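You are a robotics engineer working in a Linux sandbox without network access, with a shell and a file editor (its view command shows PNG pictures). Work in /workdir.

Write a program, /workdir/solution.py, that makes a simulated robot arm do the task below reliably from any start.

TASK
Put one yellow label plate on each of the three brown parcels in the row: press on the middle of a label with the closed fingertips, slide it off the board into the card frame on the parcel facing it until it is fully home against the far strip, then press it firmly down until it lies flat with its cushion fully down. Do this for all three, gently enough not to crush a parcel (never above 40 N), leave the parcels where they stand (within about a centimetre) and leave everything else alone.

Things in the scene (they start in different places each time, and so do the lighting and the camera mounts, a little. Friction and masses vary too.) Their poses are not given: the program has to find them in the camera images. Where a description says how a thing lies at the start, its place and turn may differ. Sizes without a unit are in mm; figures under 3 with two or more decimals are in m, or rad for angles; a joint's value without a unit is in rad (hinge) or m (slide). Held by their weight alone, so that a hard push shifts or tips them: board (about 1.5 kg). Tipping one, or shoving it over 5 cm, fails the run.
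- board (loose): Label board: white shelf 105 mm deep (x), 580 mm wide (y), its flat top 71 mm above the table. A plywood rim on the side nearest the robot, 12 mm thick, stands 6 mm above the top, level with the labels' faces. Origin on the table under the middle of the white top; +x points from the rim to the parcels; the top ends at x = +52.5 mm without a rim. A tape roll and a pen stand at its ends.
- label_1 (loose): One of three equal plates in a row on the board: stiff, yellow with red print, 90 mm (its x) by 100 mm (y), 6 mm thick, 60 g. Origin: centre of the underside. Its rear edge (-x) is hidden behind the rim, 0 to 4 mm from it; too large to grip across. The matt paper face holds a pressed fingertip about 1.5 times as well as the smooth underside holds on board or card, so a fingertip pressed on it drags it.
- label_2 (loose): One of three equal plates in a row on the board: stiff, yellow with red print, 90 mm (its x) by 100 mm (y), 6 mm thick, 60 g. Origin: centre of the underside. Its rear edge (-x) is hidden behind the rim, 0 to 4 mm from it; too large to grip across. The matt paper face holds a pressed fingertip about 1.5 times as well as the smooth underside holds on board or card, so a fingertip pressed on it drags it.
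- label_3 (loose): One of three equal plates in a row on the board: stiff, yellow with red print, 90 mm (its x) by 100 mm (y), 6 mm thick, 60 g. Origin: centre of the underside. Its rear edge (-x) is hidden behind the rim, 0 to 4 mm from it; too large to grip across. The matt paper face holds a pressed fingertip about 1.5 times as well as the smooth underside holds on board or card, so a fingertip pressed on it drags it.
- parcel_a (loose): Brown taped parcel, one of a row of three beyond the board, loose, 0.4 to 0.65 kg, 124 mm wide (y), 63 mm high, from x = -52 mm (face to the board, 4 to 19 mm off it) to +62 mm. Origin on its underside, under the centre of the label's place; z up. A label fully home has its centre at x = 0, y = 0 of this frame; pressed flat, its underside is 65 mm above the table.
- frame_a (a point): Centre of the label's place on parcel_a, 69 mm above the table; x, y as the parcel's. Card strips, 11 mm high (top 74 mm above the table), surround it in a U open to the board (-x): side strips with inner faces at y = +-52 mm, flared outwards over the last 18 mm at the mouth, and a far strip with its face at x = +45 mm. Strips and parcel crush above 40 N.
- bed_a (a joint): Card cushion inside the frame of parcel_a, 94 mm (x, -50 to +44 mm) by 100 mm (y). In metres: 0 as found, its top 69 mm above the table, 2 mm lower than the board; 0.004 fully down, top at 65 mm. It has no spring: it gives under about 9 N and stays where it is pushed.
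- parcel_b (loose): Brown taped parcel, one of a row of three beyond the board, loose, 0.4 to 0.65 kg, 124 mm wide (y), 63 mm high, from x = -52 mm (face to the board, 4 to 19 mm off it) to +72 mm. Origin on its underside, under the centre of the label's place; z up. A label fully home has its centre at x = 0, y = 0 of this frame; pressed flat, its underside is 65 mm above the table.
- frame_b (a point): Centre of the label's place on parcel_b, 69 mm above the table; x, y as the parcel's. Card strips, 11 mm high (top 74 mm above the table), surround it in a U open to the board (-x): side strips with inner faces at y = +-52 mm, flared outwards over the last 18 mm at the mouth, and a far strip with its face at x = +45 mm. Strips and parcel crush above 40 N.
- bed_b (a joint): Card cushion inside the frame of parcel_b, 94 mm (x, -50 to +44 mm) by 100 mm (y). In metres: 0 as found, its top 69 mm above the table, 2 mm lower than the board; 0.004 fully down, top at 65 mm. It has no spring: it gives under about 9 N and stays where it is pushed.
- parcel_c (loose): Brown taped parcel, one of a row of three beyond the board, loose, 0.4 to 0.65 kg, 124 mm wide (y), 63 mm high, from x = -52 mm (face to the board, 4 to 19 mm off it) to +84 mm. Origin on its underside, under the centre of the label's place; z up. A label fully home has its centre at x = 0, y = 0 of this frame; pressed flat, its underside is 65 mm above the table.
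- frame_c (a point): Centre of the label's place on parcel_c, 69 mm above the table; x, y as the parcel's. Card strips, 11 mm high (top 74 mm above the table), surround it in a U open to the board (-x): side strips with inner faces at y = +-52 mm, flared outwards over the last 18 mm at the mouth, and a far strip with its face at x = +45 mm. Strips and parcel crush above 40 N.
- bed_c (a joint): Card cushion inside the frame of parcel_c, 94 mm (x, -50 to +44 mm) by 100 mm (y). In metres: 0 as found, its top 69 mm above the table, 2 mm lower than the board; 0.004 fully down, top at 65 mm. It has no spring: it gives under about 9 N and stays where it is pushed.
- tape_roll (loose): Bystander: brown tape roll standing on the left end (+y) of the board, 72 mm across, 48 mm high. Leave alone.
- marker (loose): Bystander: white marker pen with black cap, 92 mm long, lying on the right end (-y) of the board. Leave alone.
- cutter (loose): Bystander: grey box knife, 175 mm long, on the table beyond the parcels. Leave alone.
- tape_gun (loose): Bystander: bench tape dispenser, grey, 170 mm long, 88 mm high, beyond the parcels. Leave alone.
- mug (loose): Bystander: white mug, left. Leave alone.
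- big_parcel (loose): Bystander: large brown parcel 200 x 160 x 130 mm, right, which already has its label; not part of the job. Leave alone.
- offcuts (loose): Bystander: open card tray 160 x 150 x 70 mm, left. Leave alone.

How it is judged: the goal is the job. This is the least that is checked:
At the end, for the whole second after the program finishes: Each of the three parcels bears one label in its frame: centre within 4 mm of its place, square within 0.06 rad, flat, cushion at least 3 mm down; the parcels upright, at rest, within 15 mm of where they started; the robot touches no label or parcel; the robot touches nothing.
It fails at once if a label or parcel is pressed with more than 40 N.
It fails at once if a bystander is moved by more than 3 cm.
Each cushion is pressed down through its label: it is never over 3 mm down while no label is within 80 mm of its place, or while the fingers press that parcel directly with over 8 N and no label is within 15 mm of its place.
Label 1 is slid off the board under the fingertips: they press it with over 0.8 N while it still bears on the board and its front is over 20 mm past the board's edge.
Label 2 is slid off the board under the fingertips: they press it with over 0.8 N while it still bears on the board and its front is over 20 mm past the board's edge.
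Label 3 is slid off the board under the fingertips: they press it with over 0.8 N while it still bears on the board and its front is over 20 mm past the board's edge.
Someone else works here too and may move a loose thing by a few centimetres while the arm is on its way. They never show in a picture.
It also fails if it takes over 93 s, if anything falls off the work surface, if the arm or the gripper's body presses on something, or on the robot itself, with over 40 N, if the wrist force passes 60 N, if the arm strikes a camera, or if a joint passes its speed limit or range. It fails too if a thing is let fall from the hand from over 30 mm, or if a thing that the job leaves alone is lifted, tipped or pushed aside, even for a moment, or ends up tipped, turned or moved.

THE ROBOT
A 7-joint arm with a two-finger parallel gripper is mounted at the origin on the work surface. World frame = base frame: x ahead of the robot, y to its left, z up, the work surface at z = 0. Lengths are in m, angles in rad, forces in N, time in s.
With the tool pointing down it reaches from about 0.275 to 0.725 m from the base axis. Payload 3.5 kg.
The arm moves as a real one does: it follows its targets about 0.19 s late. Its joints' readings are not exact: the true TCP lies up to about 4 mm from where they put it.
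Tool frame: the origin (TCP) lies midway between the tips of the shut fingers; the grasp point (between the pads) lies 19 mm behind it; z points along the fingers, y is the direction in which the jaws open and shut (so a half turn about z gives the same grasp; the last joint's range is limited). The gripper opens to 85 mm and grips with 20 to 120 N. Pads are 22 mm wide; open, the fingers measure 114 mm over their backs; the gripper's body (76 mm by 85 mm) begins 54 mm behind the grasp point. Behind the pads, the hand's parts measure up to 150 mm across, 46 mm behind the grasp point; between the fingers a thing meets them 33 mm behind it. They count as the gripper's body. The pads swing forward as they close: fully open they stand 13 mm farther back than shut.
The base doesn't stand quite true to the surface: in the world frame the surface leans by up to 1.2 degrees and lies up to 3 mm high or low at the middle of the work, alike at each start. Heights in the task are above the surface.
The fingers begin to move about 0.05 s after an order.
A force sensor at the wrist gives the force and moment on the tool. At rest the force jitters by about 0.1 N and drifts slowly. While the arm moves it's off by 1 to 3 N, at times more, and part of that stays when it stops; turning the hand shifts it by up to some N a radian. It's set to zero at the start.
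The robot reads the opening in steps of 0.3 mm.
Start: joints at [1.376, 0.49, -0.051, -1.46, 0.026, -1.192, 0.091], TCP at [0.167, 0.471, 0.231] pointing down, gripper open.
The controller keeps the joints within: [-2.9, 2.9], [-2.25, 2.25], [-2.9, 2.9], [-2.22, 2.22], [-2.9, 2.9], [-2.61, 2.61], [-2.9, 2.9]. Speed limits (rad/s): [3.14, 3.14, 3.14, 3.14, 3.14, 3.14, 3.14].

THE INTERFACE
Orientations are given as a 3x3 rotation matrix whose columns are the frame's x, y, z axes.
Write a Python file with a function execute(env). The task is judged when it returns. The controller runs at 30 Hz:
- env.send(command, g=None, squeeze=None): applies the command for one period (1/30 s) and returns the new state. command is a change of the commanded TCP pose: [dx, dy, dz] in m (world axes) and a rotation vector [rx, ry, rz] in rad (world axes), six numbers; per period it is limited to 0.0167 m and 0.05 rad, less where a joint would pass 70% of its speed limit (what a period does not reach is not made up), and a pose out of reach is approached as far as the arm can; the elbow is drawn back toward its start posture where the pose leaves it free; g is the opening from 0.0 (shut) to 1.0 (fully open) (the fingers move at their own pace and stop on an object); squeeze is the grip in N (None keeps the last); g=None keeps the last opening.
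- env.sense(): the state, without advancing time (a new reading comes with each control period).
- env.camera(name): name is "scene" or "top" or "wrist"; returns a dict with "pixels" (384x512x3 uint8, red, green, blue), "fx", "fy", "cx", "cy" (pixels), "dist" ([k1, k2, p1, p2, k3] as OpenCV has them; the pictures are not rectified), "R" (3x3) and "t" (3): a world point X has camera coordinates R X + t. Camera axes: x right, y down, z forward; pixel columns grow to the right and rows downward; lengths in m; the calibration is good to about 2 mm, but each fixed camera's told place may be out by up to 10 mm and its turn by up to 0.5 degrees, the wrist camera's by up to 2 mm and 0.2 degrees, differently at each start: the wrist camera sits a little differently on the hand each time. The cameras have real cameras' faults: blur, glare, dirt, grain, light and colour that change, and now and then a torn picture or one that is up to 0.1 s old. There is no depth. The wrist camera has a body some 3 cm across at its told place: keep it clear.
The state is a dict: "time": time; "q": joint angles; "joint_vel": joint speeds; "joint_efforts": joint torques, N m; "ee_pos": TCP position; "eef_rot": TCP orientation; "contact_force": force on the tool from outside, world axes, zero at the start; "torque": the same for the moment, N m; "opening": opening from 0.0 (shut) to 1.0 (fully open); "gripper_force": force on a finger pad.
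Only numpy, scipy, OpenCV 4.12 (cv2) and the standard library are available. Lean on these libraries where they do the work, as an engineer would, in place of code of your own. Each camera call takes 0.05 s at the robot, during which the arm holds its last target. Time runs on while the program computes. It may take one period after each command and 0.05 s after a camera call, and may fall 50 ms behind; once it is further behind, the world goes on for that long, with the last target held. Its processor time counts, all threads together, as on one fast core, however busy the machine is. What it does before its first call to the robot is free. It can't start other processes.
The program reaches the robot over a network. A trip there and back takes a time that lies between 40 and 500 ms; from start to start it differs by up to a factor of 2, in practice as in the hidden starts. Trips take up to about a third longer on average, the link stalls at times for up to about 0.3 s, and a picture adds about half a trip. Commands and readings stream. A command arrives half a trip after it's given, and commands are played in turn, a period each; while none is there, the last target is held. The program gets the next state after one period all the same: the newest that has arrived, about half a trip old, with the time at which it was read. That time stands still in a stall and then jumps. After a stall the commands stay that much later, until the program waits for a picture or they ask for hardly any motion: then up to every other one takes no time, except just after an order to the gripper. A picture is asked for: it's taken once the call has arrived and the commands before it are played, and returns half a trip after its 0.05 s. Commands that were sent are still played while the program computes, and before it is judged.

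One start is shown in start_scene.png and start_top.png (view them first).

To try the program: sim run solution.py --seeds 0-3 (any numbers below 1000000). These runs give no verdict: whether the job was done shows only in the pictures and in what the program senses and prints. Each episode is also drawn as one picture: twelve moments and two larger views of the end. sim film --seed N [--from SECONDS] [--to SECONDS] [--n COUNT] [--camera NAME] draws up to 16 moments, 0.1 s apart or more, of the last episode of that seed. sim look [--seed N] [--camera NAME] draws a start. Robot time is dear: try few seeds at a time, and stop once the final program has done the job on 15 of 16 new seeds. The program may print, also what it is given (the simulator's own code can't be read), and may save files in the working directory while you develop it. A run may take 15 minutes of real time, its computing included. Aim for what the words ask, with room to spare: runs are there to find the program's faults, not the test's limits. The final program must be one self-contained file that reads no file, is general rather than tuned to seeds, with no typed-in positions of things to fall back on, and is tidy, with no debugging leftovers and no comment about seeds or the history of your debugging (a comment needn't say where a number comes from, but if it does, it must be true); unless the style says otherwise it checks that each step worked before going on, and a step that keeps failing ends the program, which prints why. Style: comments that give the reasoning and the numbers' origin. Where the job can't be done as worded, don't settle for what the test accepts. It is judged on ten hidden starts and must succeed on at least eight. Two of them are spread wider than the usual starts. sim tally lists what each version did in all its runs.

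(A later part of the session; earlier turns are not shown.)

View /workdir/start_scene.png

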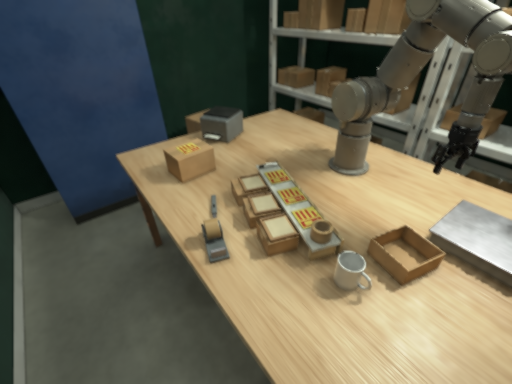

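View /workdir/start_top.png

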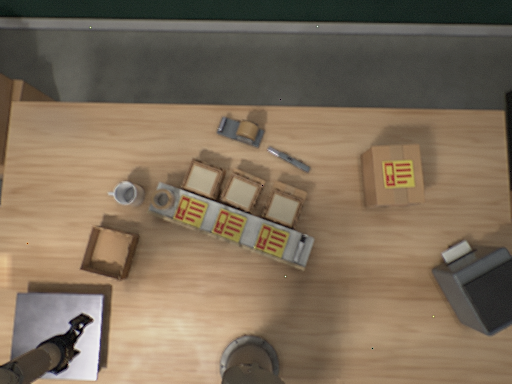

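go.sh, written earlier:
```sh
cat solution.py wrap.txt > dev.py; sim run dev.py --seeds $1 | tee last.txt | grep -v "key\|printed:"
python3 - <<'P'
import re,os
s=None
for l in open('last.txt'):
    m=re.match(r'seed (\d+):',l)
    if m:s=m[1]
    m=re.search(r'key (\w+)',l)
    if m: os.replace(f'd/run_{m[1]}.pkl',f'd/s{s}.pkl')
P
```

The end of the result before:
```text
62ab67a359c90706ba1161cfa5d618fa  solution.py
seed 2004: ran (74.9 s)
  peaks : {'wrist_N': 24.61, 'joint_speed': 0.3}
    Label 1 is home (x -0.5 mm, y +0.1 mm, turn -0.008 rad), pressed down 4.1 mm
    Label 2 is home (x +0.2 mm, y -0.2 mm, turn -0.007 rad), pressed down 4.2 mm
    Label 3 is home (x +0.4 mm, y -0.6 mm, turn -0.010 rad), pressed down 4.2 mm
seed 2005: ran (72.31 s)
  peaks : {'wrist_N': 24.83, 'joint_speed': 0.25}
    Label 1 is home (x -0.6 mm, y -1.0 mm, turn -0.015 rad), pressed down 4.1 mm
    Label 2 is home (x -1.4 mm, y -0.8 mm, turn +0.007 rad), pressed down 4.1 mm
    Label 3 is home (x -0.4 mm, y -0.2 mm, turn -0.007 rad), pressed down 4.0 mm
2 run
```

```bash
cd /workdir; sim run solution.py --seeds 3000-3005 | tee h1.txt | grep -v "drawn\|printed" | sed 's/(forces.*limit)//'
```

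```text
seed 3000: ran (71.18 s, 0.05 s of it while the program computed)
  peaks : {'wrist_N': 24.94, 'joint_speed': 0.28}
    Label 1 is home (x -1.2 mm, y +0.3 mm, turn -0.002 rad), pressed down 4.1 mm
    Label 2 is home (x -1.0 mm, y +0.4 mm, turn -0.002 rad), pressed down 4.1 mm
    Label 3 is home (x -1.4 mm, y -1.0 mm, turn +0.008 rad), pressed down 4.1 mm
seed 3001: ran (70.98 s, 0.05 s of it while the program computed)
  peaks : {'wrist_N': 23.66, 'joint_speed': 0.23}
    Label 1 is home (x -1.9 mm, y +0.1 mm, turn +0.015 rad), pressed down 4.2 mm
    Label 2 is home (x -0.6 mm, y -0.4 mm, turn -0.006 rad), pressed down 4.1 mm
    Label 3 is home (x -0.2 mm, y +1.5 mm, turn -0.011 rad), pressed down 4.0 mm
seed 3002: ran (73.85 s, 0.1 s of it while the program computed)
  peaks : {'wrist_N': 24.07, 'joint_speed': 0.27}
    Label 1 is home (x -1.2 mm, y -0.5 mm, turn +0.006 rad), pressed down 4.1 mm
    Label 2 is home (x -0.4 mm, y -0.2 mm, turn -0.006 rad), pressed down 4.1 mm
    Label 3 is home (x -0.3 mm, y -0.4 mm, turn -0.005 rad), pressed down 4.0 mm
seed 3003: ran (69.14 s, 0.05 s of it while the program computed)
  peaks : {'wrist_N': 24.21, 'joint_speed': 0.26}
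    Label 1 is home (x -0.5 mm, y +0.1 mm, turn -0.011 rad), pressed down 4.1 mm
    Label 2 is home (x -0.4 mm, y +0.1 mm, turn -0.009 rad), pressed down 4.1 mm
    Label 3 is home (x -1.1 mm, y -0.7 mm, turn +0.005 rad), pressed down 4.1 mm
seed 3004: ran (88.23 s)
  peaks : {'wrist_N': 25.54, 'joint_speed': 0.35}
    Trying again: the fingertips slipped off the label's middle
    Label 1 is home (x -0.7 mm, y -0.9 mm, turn -0.000 rad), pressed down 4.0 mm
    Label 2 is home (x -0.3 mm, y -0.9 mm, turn -0.008 rad), pressed down 4.1 mm
    Label 3 is home (x -1.1 mm, y -1.0 mm, turn +0.010 rad), pressed down 4.0 mm
seed 3005: ran (73.24 s, 0.1 s of it while the program computed)
  peaks : {'wrist_N': 22.9, 'joint_speed': 0.31}
    Label 1 is home (x -0.5 mm, y -0.6 mm, turn -0.020 rad), pressed down 4.2 mm
    Label 2 is home (x -0.7 mm, y -0.2 mm, turn -0.006 rad), pressed down 4.1 mm
    Label 3 is home (x -0.2 mm, y -1.6 mm, turn -0.015 rad), pressed down 4.1 mm
6 run
```

```bash
cd /workdir; f=$(sim film --seed 3004 --from 12 --to 34.5 --n 16 --camera wrist | grep -o '/workdir.*png'); cp $f m.png; sim run solution.py --seeds 3006-3010 | tee h2.txt | grep -v "drawn\|printed" | sed 's/(forces.*limit)//'
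```

View /workdir/m.png

```text
seed 3006: ran (72.39 s, 0.06 s of it while the program computed)
  peaks : {'wrist_N': 24.67, 'joint_speed': 0.3}
    Label 1 is home (x -0.9 mm, y -0.1 mm, turn -0.010 rad), pressed down 4.0 mm
    Label 2 is home (x -0.6 mm, y +0.5 mm, turn -0.017 rad), pressed down 4.1 mm
    Label 3 is home (x -1.1 mm, y -0.5 mm, turn -0.002 rad), pressed down 4.0 mm
seed 3007: ran (80.64 s, 0.05 s of it while the program computed)
  peaks : {'wrist_N': 23.8, 'joint_speed': 0.25}
    Label 1 is home (x -0.9 mm, y -0.9 mm, turn -0.003 rad), pressed down 4.1 mm
    Label 2 is home (x -0.6 mm, y -0.7 mm, turn -0.001 rad), pressed down 4.0 mm
    Label 3 is home (x -0.7 mm, y -0.7 mm, turn +0.004 rad), pressed down 4.0 mm
seed 3008: ran (70.94 s, 0.06 s of it while the program computed)
  peaks : {'wrist_N': 24.49, 'joint_speed': 0.24}
    Label 1 is home (x -1.2 mm, y -0.3 mm, turn -0.002 rad), pressed down 4.2 mm
    Label 2 is home (x -1.2 mm, y -0.9 mm, turn +0.002 rad), pressed down 4.1 mm
    Label 3 is home (x -1.0 mm, y -0.2 mm, turn +0.001 rad), pressed down 4.1 mm
seed 3009: ran (68.03 s, 0.05 s of it while the program computed)
  peaks : {'wrist_N': 23.93, 'joint_speed': 0.24}
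    Label 1 is home (x -1.3 mm, y -0.9 mm, turn -0.025 rad), pressed down 4.0 mm
    Label 2 is home (x -1.2 mm, y -0.7 mm, turn -0.001 rad), pressed down 4.1 mm
    Label 3 is home (x -0.8 mm, y +0.5 mm, turn -0.016 rad), pressed down 4.0 mm
seed 3010: ran (83.3 s)
  peaks : {'wrist_N': 24.88, 'joint_speed': 0.28}
    Label 1 is home (x -1.8 mm, y +0.2 mm, turn -0.020 rad), pressed down 4.3 mm
    Label 2 is home (x -1.3 mm, y +0.6 mm, turn -0.013 rad), pressed down 4.1 mm
    Trying again: the label's print matches the picture poorly (0.70)
    Label 3 is home (x -0.1 mm, y -0.3 mm, turn -0.009 rad), pressed down 4.1 mm
5 run
```

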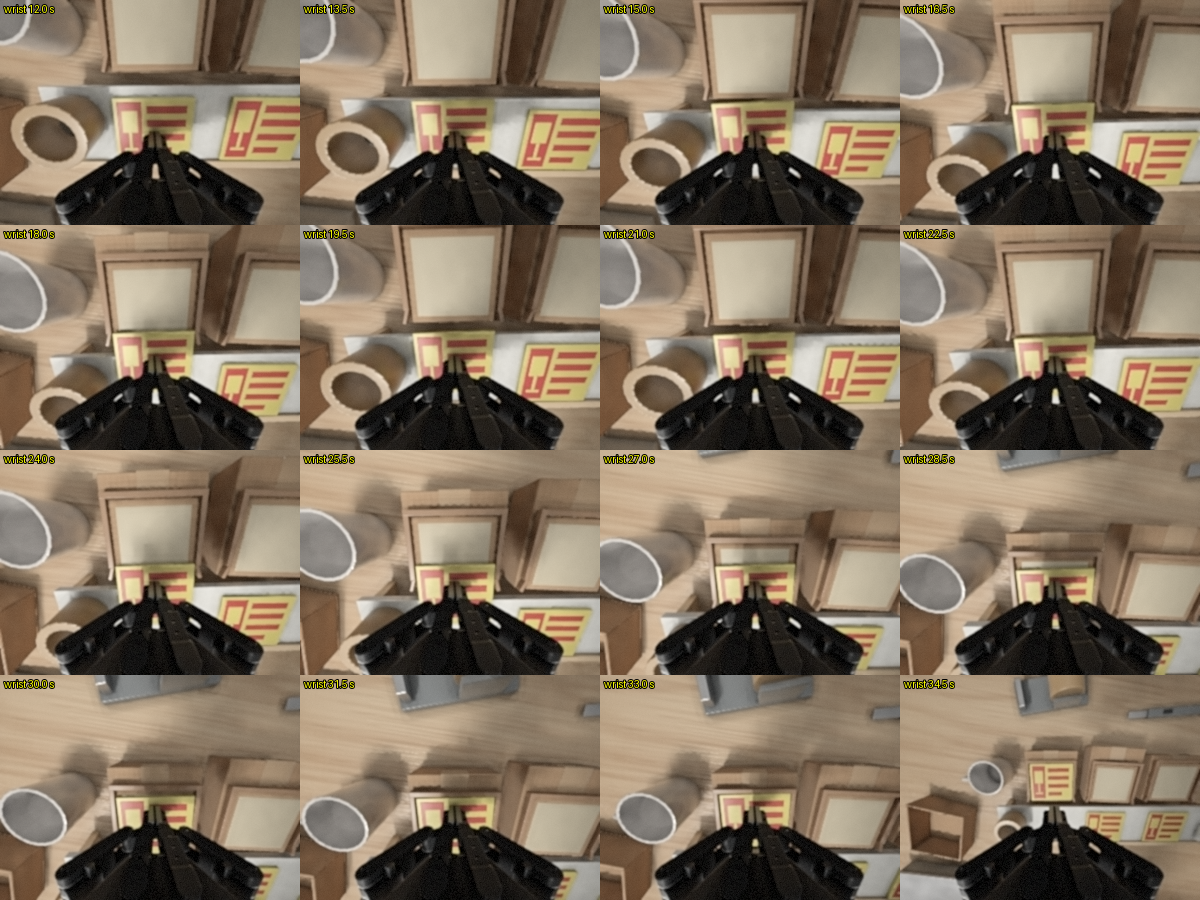

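```bash
cd /workdir; sim run solution.py --seeds 3011-3015 | tee h3.txt | grep -v "drawn\|printed" | sed 's/(forces.*limit)//'
f=$(sim film --seed 3010 --from 52 --to 82 --n 16 --camera wrist | grep -o '/workdir.*png'); cp $f m2.png
python3 - <<'E'
import re,cv2,numpy as np
F=re.findall(r'/workdir\S+png',''.join(open(f'h{i}.txt').read() for i in(1,2,3)));T=[]
for f in F:
    im=cv2.imread(f);T.append(cv2.putText(np.hstack([im[790:1010,:420],im[790:1010,710:1110]]),f[-8:-4],(5,20),0,.7,(0,255,0),2))
cv2.imwrite('m.png',np.vstack([np.hstack(T[k:k+2]) for k in range(0,16,2)]))
E
md5sum solution.py; sim tally | tail -8
```

View /workdir/m.png

View /workdir/m2.png

```text
seed 3011: ran (71.78 s, 0.05 s of it while the program computed)
  peaks : {'wrist_N': 24.57, 'joint_speed': 0.25}
    Label 1 is home (x -1.0 mm, y +0.2 mm, turn -0.012 rad), pressed down 4.0 mm
    Label 2 is home (x -0.8 mm, y +0.7 mm, turn -0.012 rad), pressed down 4.0 mm
    Label 3 is home (x -1.1 mm, y -1.3 mm, turn -0.010 rad), pressed down 4.1 mm
seed 3012: ran (69.08 s, 0.05 s of it while the program computed)
  peaks : {'wrist_N': 23.96, 'joint_speed': 0.27}
    Label 1 is home (x -1.0 mm, y -0.3 mm, turn -0.000 rad), pressed down 4.2 mm
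    Label 2 is home (x -0.6 mm, y -0.1 mm, turn -0.016 rad), pressed down 4.1 mm
    Label 3 is home (x -1.4 mm, y -0.7 mm, turn +0.003 rad), pressed down 4.1 mm
seed 3013: ran (78.98 s, 0.05 s of it while the program computed)
  peaks : {'wrist_N': 24.35, 'joint_speed': 0.36}
    Label 1 is home (x -0.5 mm, y -0.7 mm, turn -0.017 rad), pressed down 4.0 mm
    Label 2 is home (x -0.7 mm, y -0.5 mm, turn -0.025 rad), pressed down 4.1 mm
    Label 3 is home (x -0.2 mm, y -0.1 mm, turn -0.013 rad), pressed down 4.0 mm
seed 3014: ran (77.13 s, 0.05 s of it while the program computed)
  peaks : {'wrist_N': 24.27, 'joint_speed': 0.24}
    Label 1 is home (x -0.8 mm, y +0.0 mm, turn -0.010 rad), pressed down 4.0 mm
    Label 2 is home (x -0.7 mm, y +0.0 mm, turn -0.008 rad), pressed down 4.0 mm
    Label 3 is home (x -0.4 mm, y -0.4 mm, turn -0.006 rad), pressed down 4.0 mm
seed 3015: ran (72.07 s)
  peaks : {'wrist_N': 24.75, 'joint_speed': 0.28}
    Label 1 is home (x -1.6 mm, y -0.3 mm, turn +0.011 rad), pressed down 4.1 mm
    Label 2 is home (x -0.9 mm, y -0.4 mm, turn +0.002 rad), pressed down 4.1 mm
    Label 3 is home (x -0.9 mm, y -0.2 mm, turn +0.002 rad), pressed down 4.0 mm
5 run
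62ab67a359c90706ba1161cfa5d618fa  solution.py
version 13, solution.py: 10 runs, on seeds 1000-1009; peak wrist force 25 N, highest fall 0 mm, largest shift of a thing to be left alone 0 mm
version 14, dev.py: 2 runs, on seeds 1008-1009; peak wrist force 24 N, highest fall 0 mm, largest shift of a thing to be left alone 0 mm
version 15, dev.py: 3 runs, on seeds 0,1008-1009; peak wrist force 39 N, highest fall 0 mm, largest shift of a thing to be left alone 0 mm
version 16, dev.py: 3 runs, on seeds 0,8,1009; peak wrist force 26 N, highest fall 0 mm, largest shift of a thing to be left alone 0 mm
version 17, dev.py: 1 runs, on seeds 15; peak wrist force 22 N, highest fall 0 mm, largest shift of a thing to be left alone 0 mm
version 18, solution.py: 6 runs, on seeds 2000-2005; peak wrist force 25 N, highest fall 0 mm, largest shift of a thing to be left alone 0 mm
version 19, dev.py: 2 runs, on seeds 2004-2005; peak wrist force 19 N, highest fall 0 mm, largest shift of a thing to be left alone 0 mm
version 20, solution.py as it stands: 18 runs, on seeds 2004-2005,3000-3015; peak wrist force 26 N, highest fall 0 mm, largest shift of a thing to be left alone 0 mm
```

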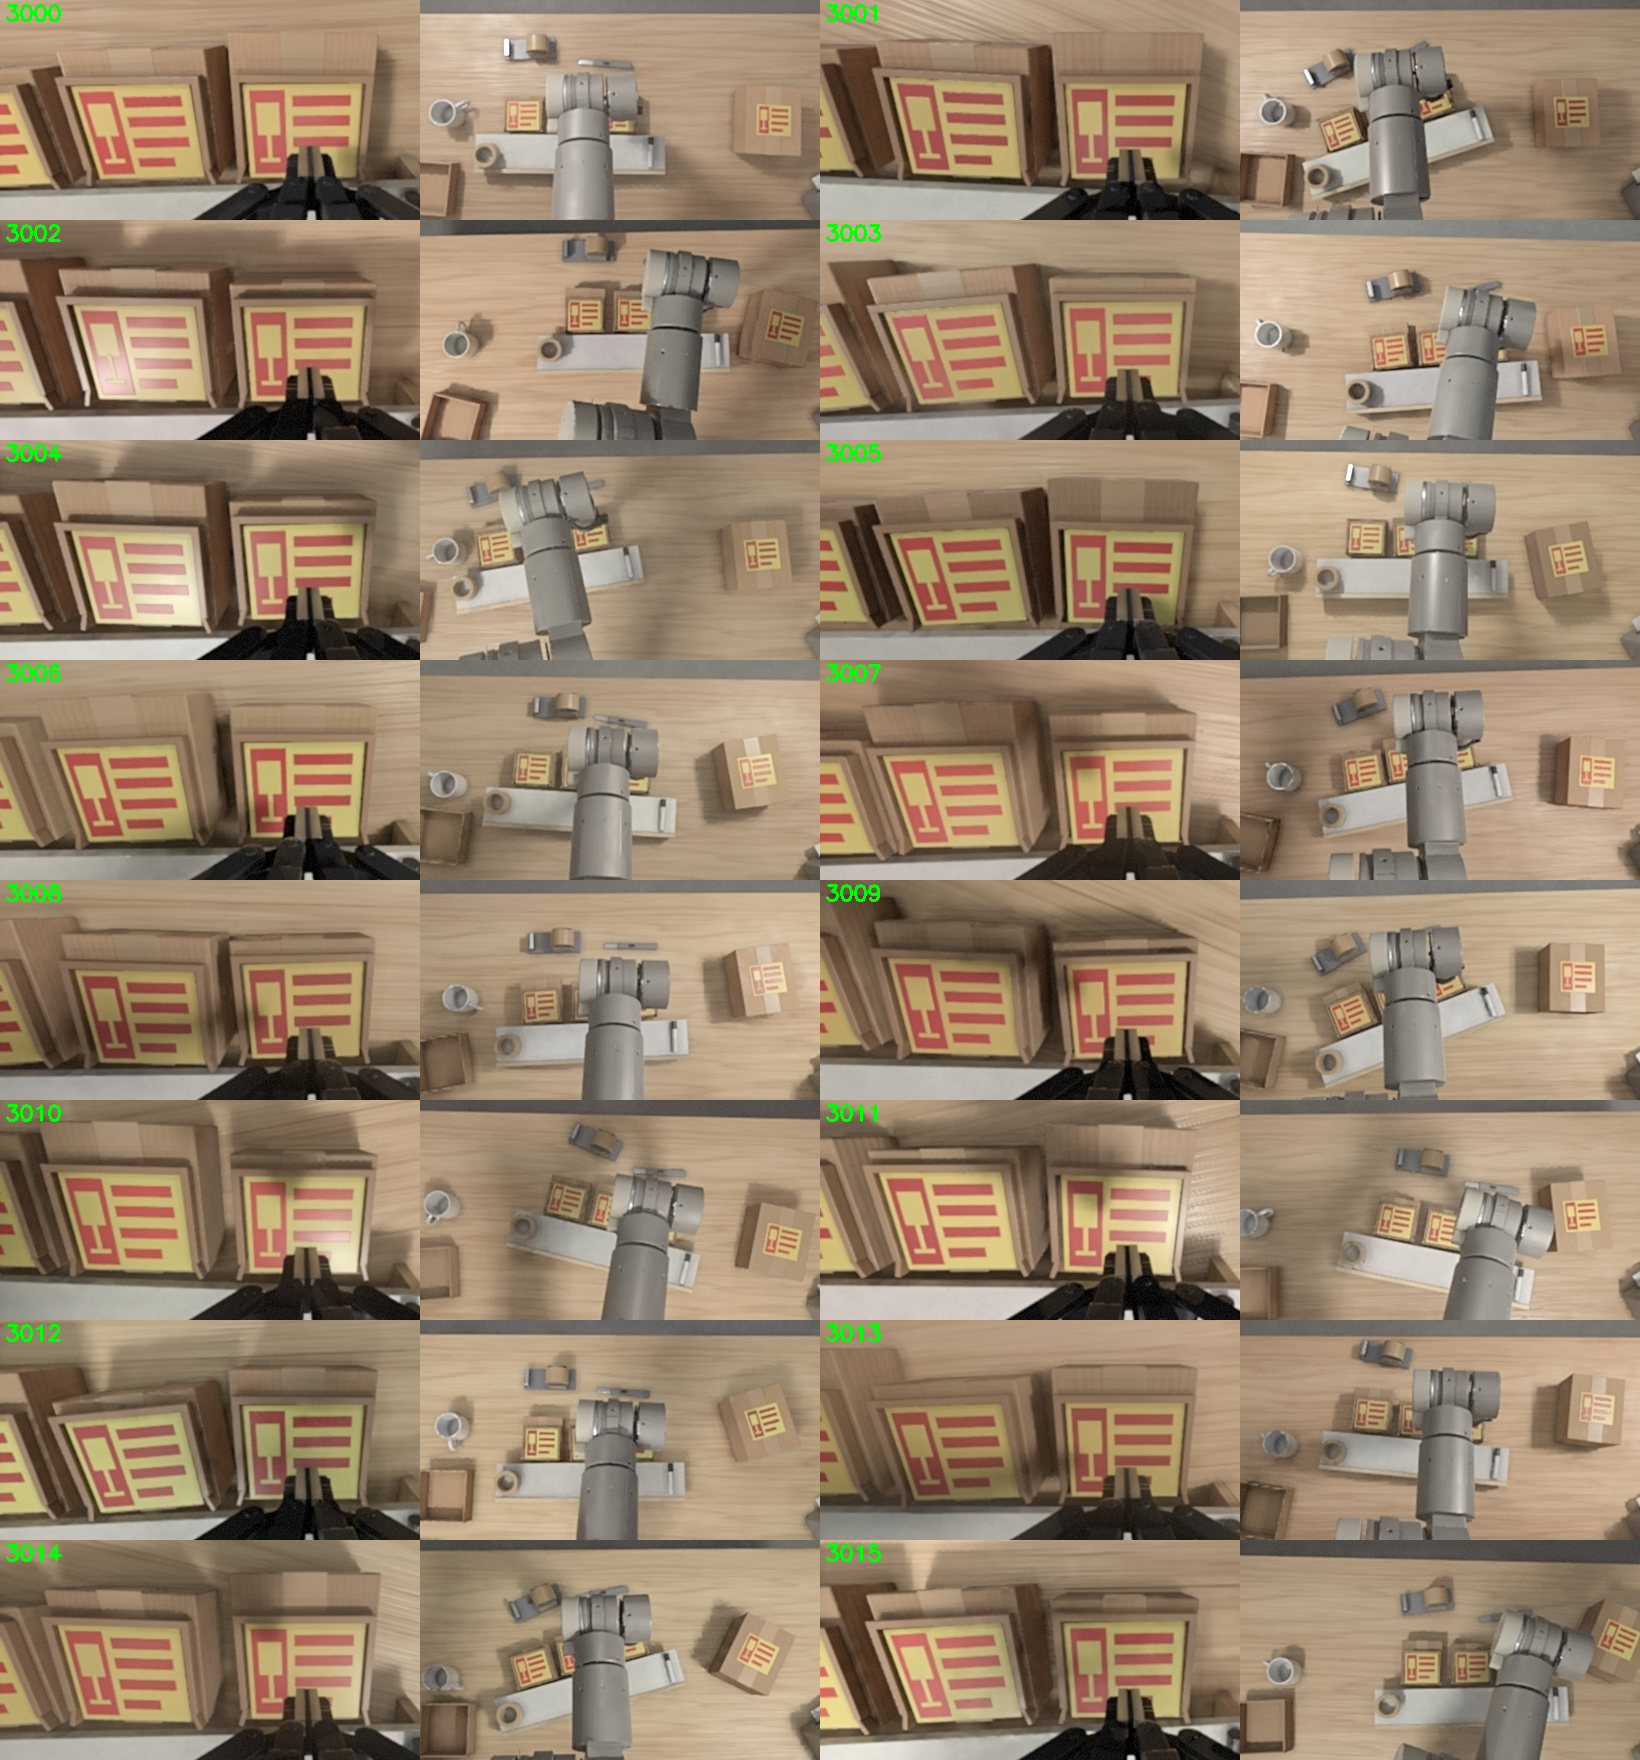

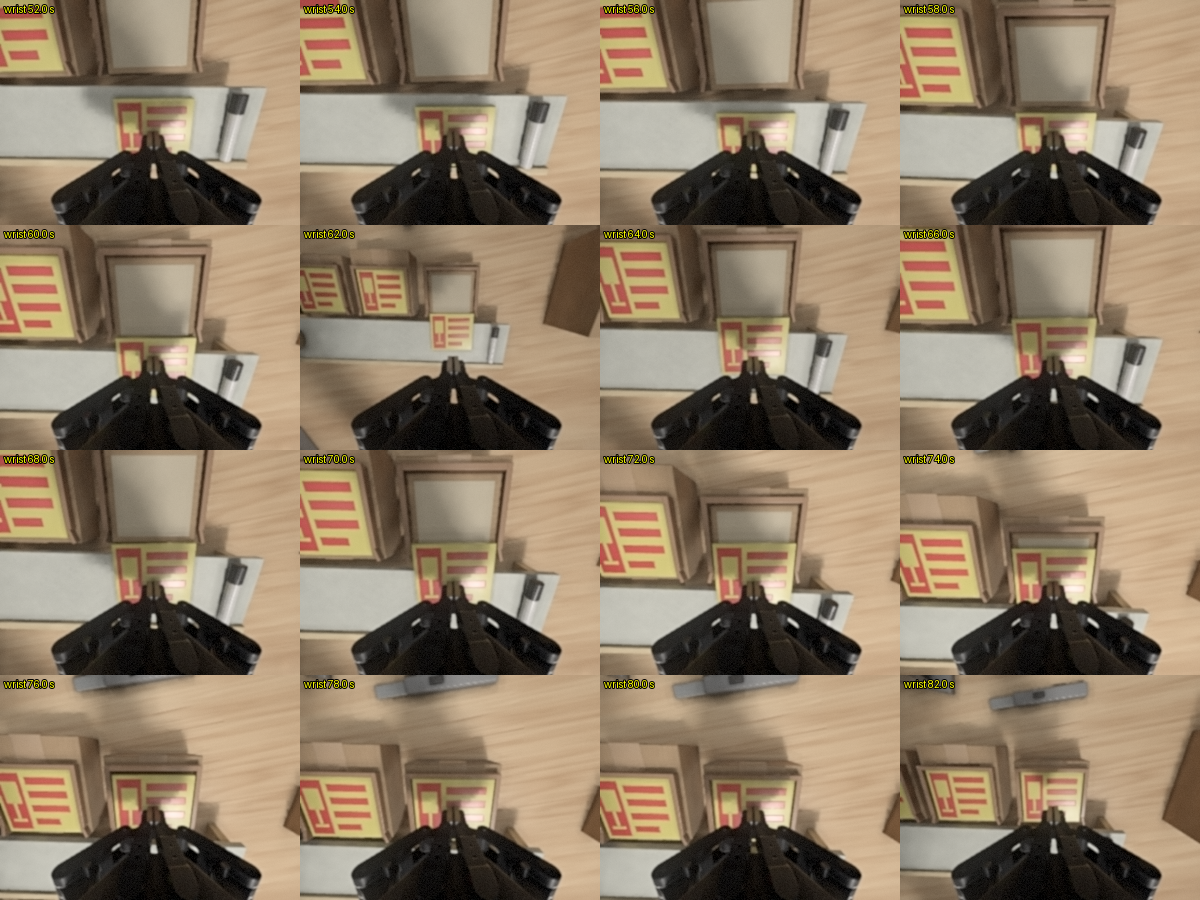

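```bash
cd /workdir; sim tally | head -13 | cut -c1-190; mkdir -p dev && mv p0.py p1.py p2.py t?.py r1.py v?.py ed.py ends.py show.py plot.py dev.py go.sh wrap*.txt ??.txt last.txt m.png m2.png d dev/; rm -rf __pycache__; grep -n -i "seed\|open(\|pickle\|^import\|^from" solution.py; md5sum solution.py; ls
```

```text
versions 1-8: 12 runs
version 9, dev.py: 3 runs, on seeds 0,4,29; peak wrist force 29 N, highest fall 0 mm, largest shift of a thing to be left alone 0 mm
version 10, dev.py: 3 runs, on seeds 11,14,25; peak wrist force 25 N, highest fall 0 mm, largest shift of a thing to be left alone 0 mm
version 11, dev.py: 2 runs, on seeds 14,29; peak wrist force 25 N, highest fall 0 mm, largest shift of a thing to be left alone 0 mm
version 12, dev.py: 1 runs, on seeds 8; peak wrist force 24 N, highest fall 0 mm, largest shift of a thing to be left alone 0 mm
version 13, solution.py: 10 runs, on seeds 1000-1009; peak wrist force 25 N, highest fall 0 mm, largest shift of a thing to be left alone 0 mm
version 14, dev.py: 2 runs, on seeds 1008-1009; peak wrist force 24 N, highest fall 0 mm, largest shift of a thing to be left alone 0 mm
version 15, dev.py: 3 runs, on seeds 0,1008-1009; peak wrist force 39 N, highest fall 0 mm, largest shift of a thing to be left alone 0 mm
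version 16, dev.py: 3 runs, on seeds 0,8,1009; peak wrist force 26 N, highest fall 0 mm, largest shift of a thing to be left alone 0 mm
version 17, dev.py: 1 runs, on seeds 15; peak wrist force 22 N, highest fall 0 mm, largest shift of a thing to be left alone 0 mm
version 18, solution.py: 6 runs, on seeds 2000-2005; peak wrist force 25 N, highest fall 0 mm, largest shift of a thing to be left alone 0 mm
version 19, dev.py: 2 runs, on seeds 2004-2005; peak wrist force 19 N, highest fall 0 mm, largest shift of a thing to be left alone 0 mm
version 20, solution.py as it stands: 18 runs, on seeds 2004-2005,3000-3015; peak wrist force 26 N, highest fall 0 mm, largest shift of a thing to be left alone 0 mm
11:import itertools
12:from collections import deque
14:import cv2
15:import numpy as np
16:from scipy import ndimage, optimize, signal
62ab67a359c90706ba1161cfa5d618fa  solution.py
dev
pics
solution.py
start_scene.png
start_top.png
```

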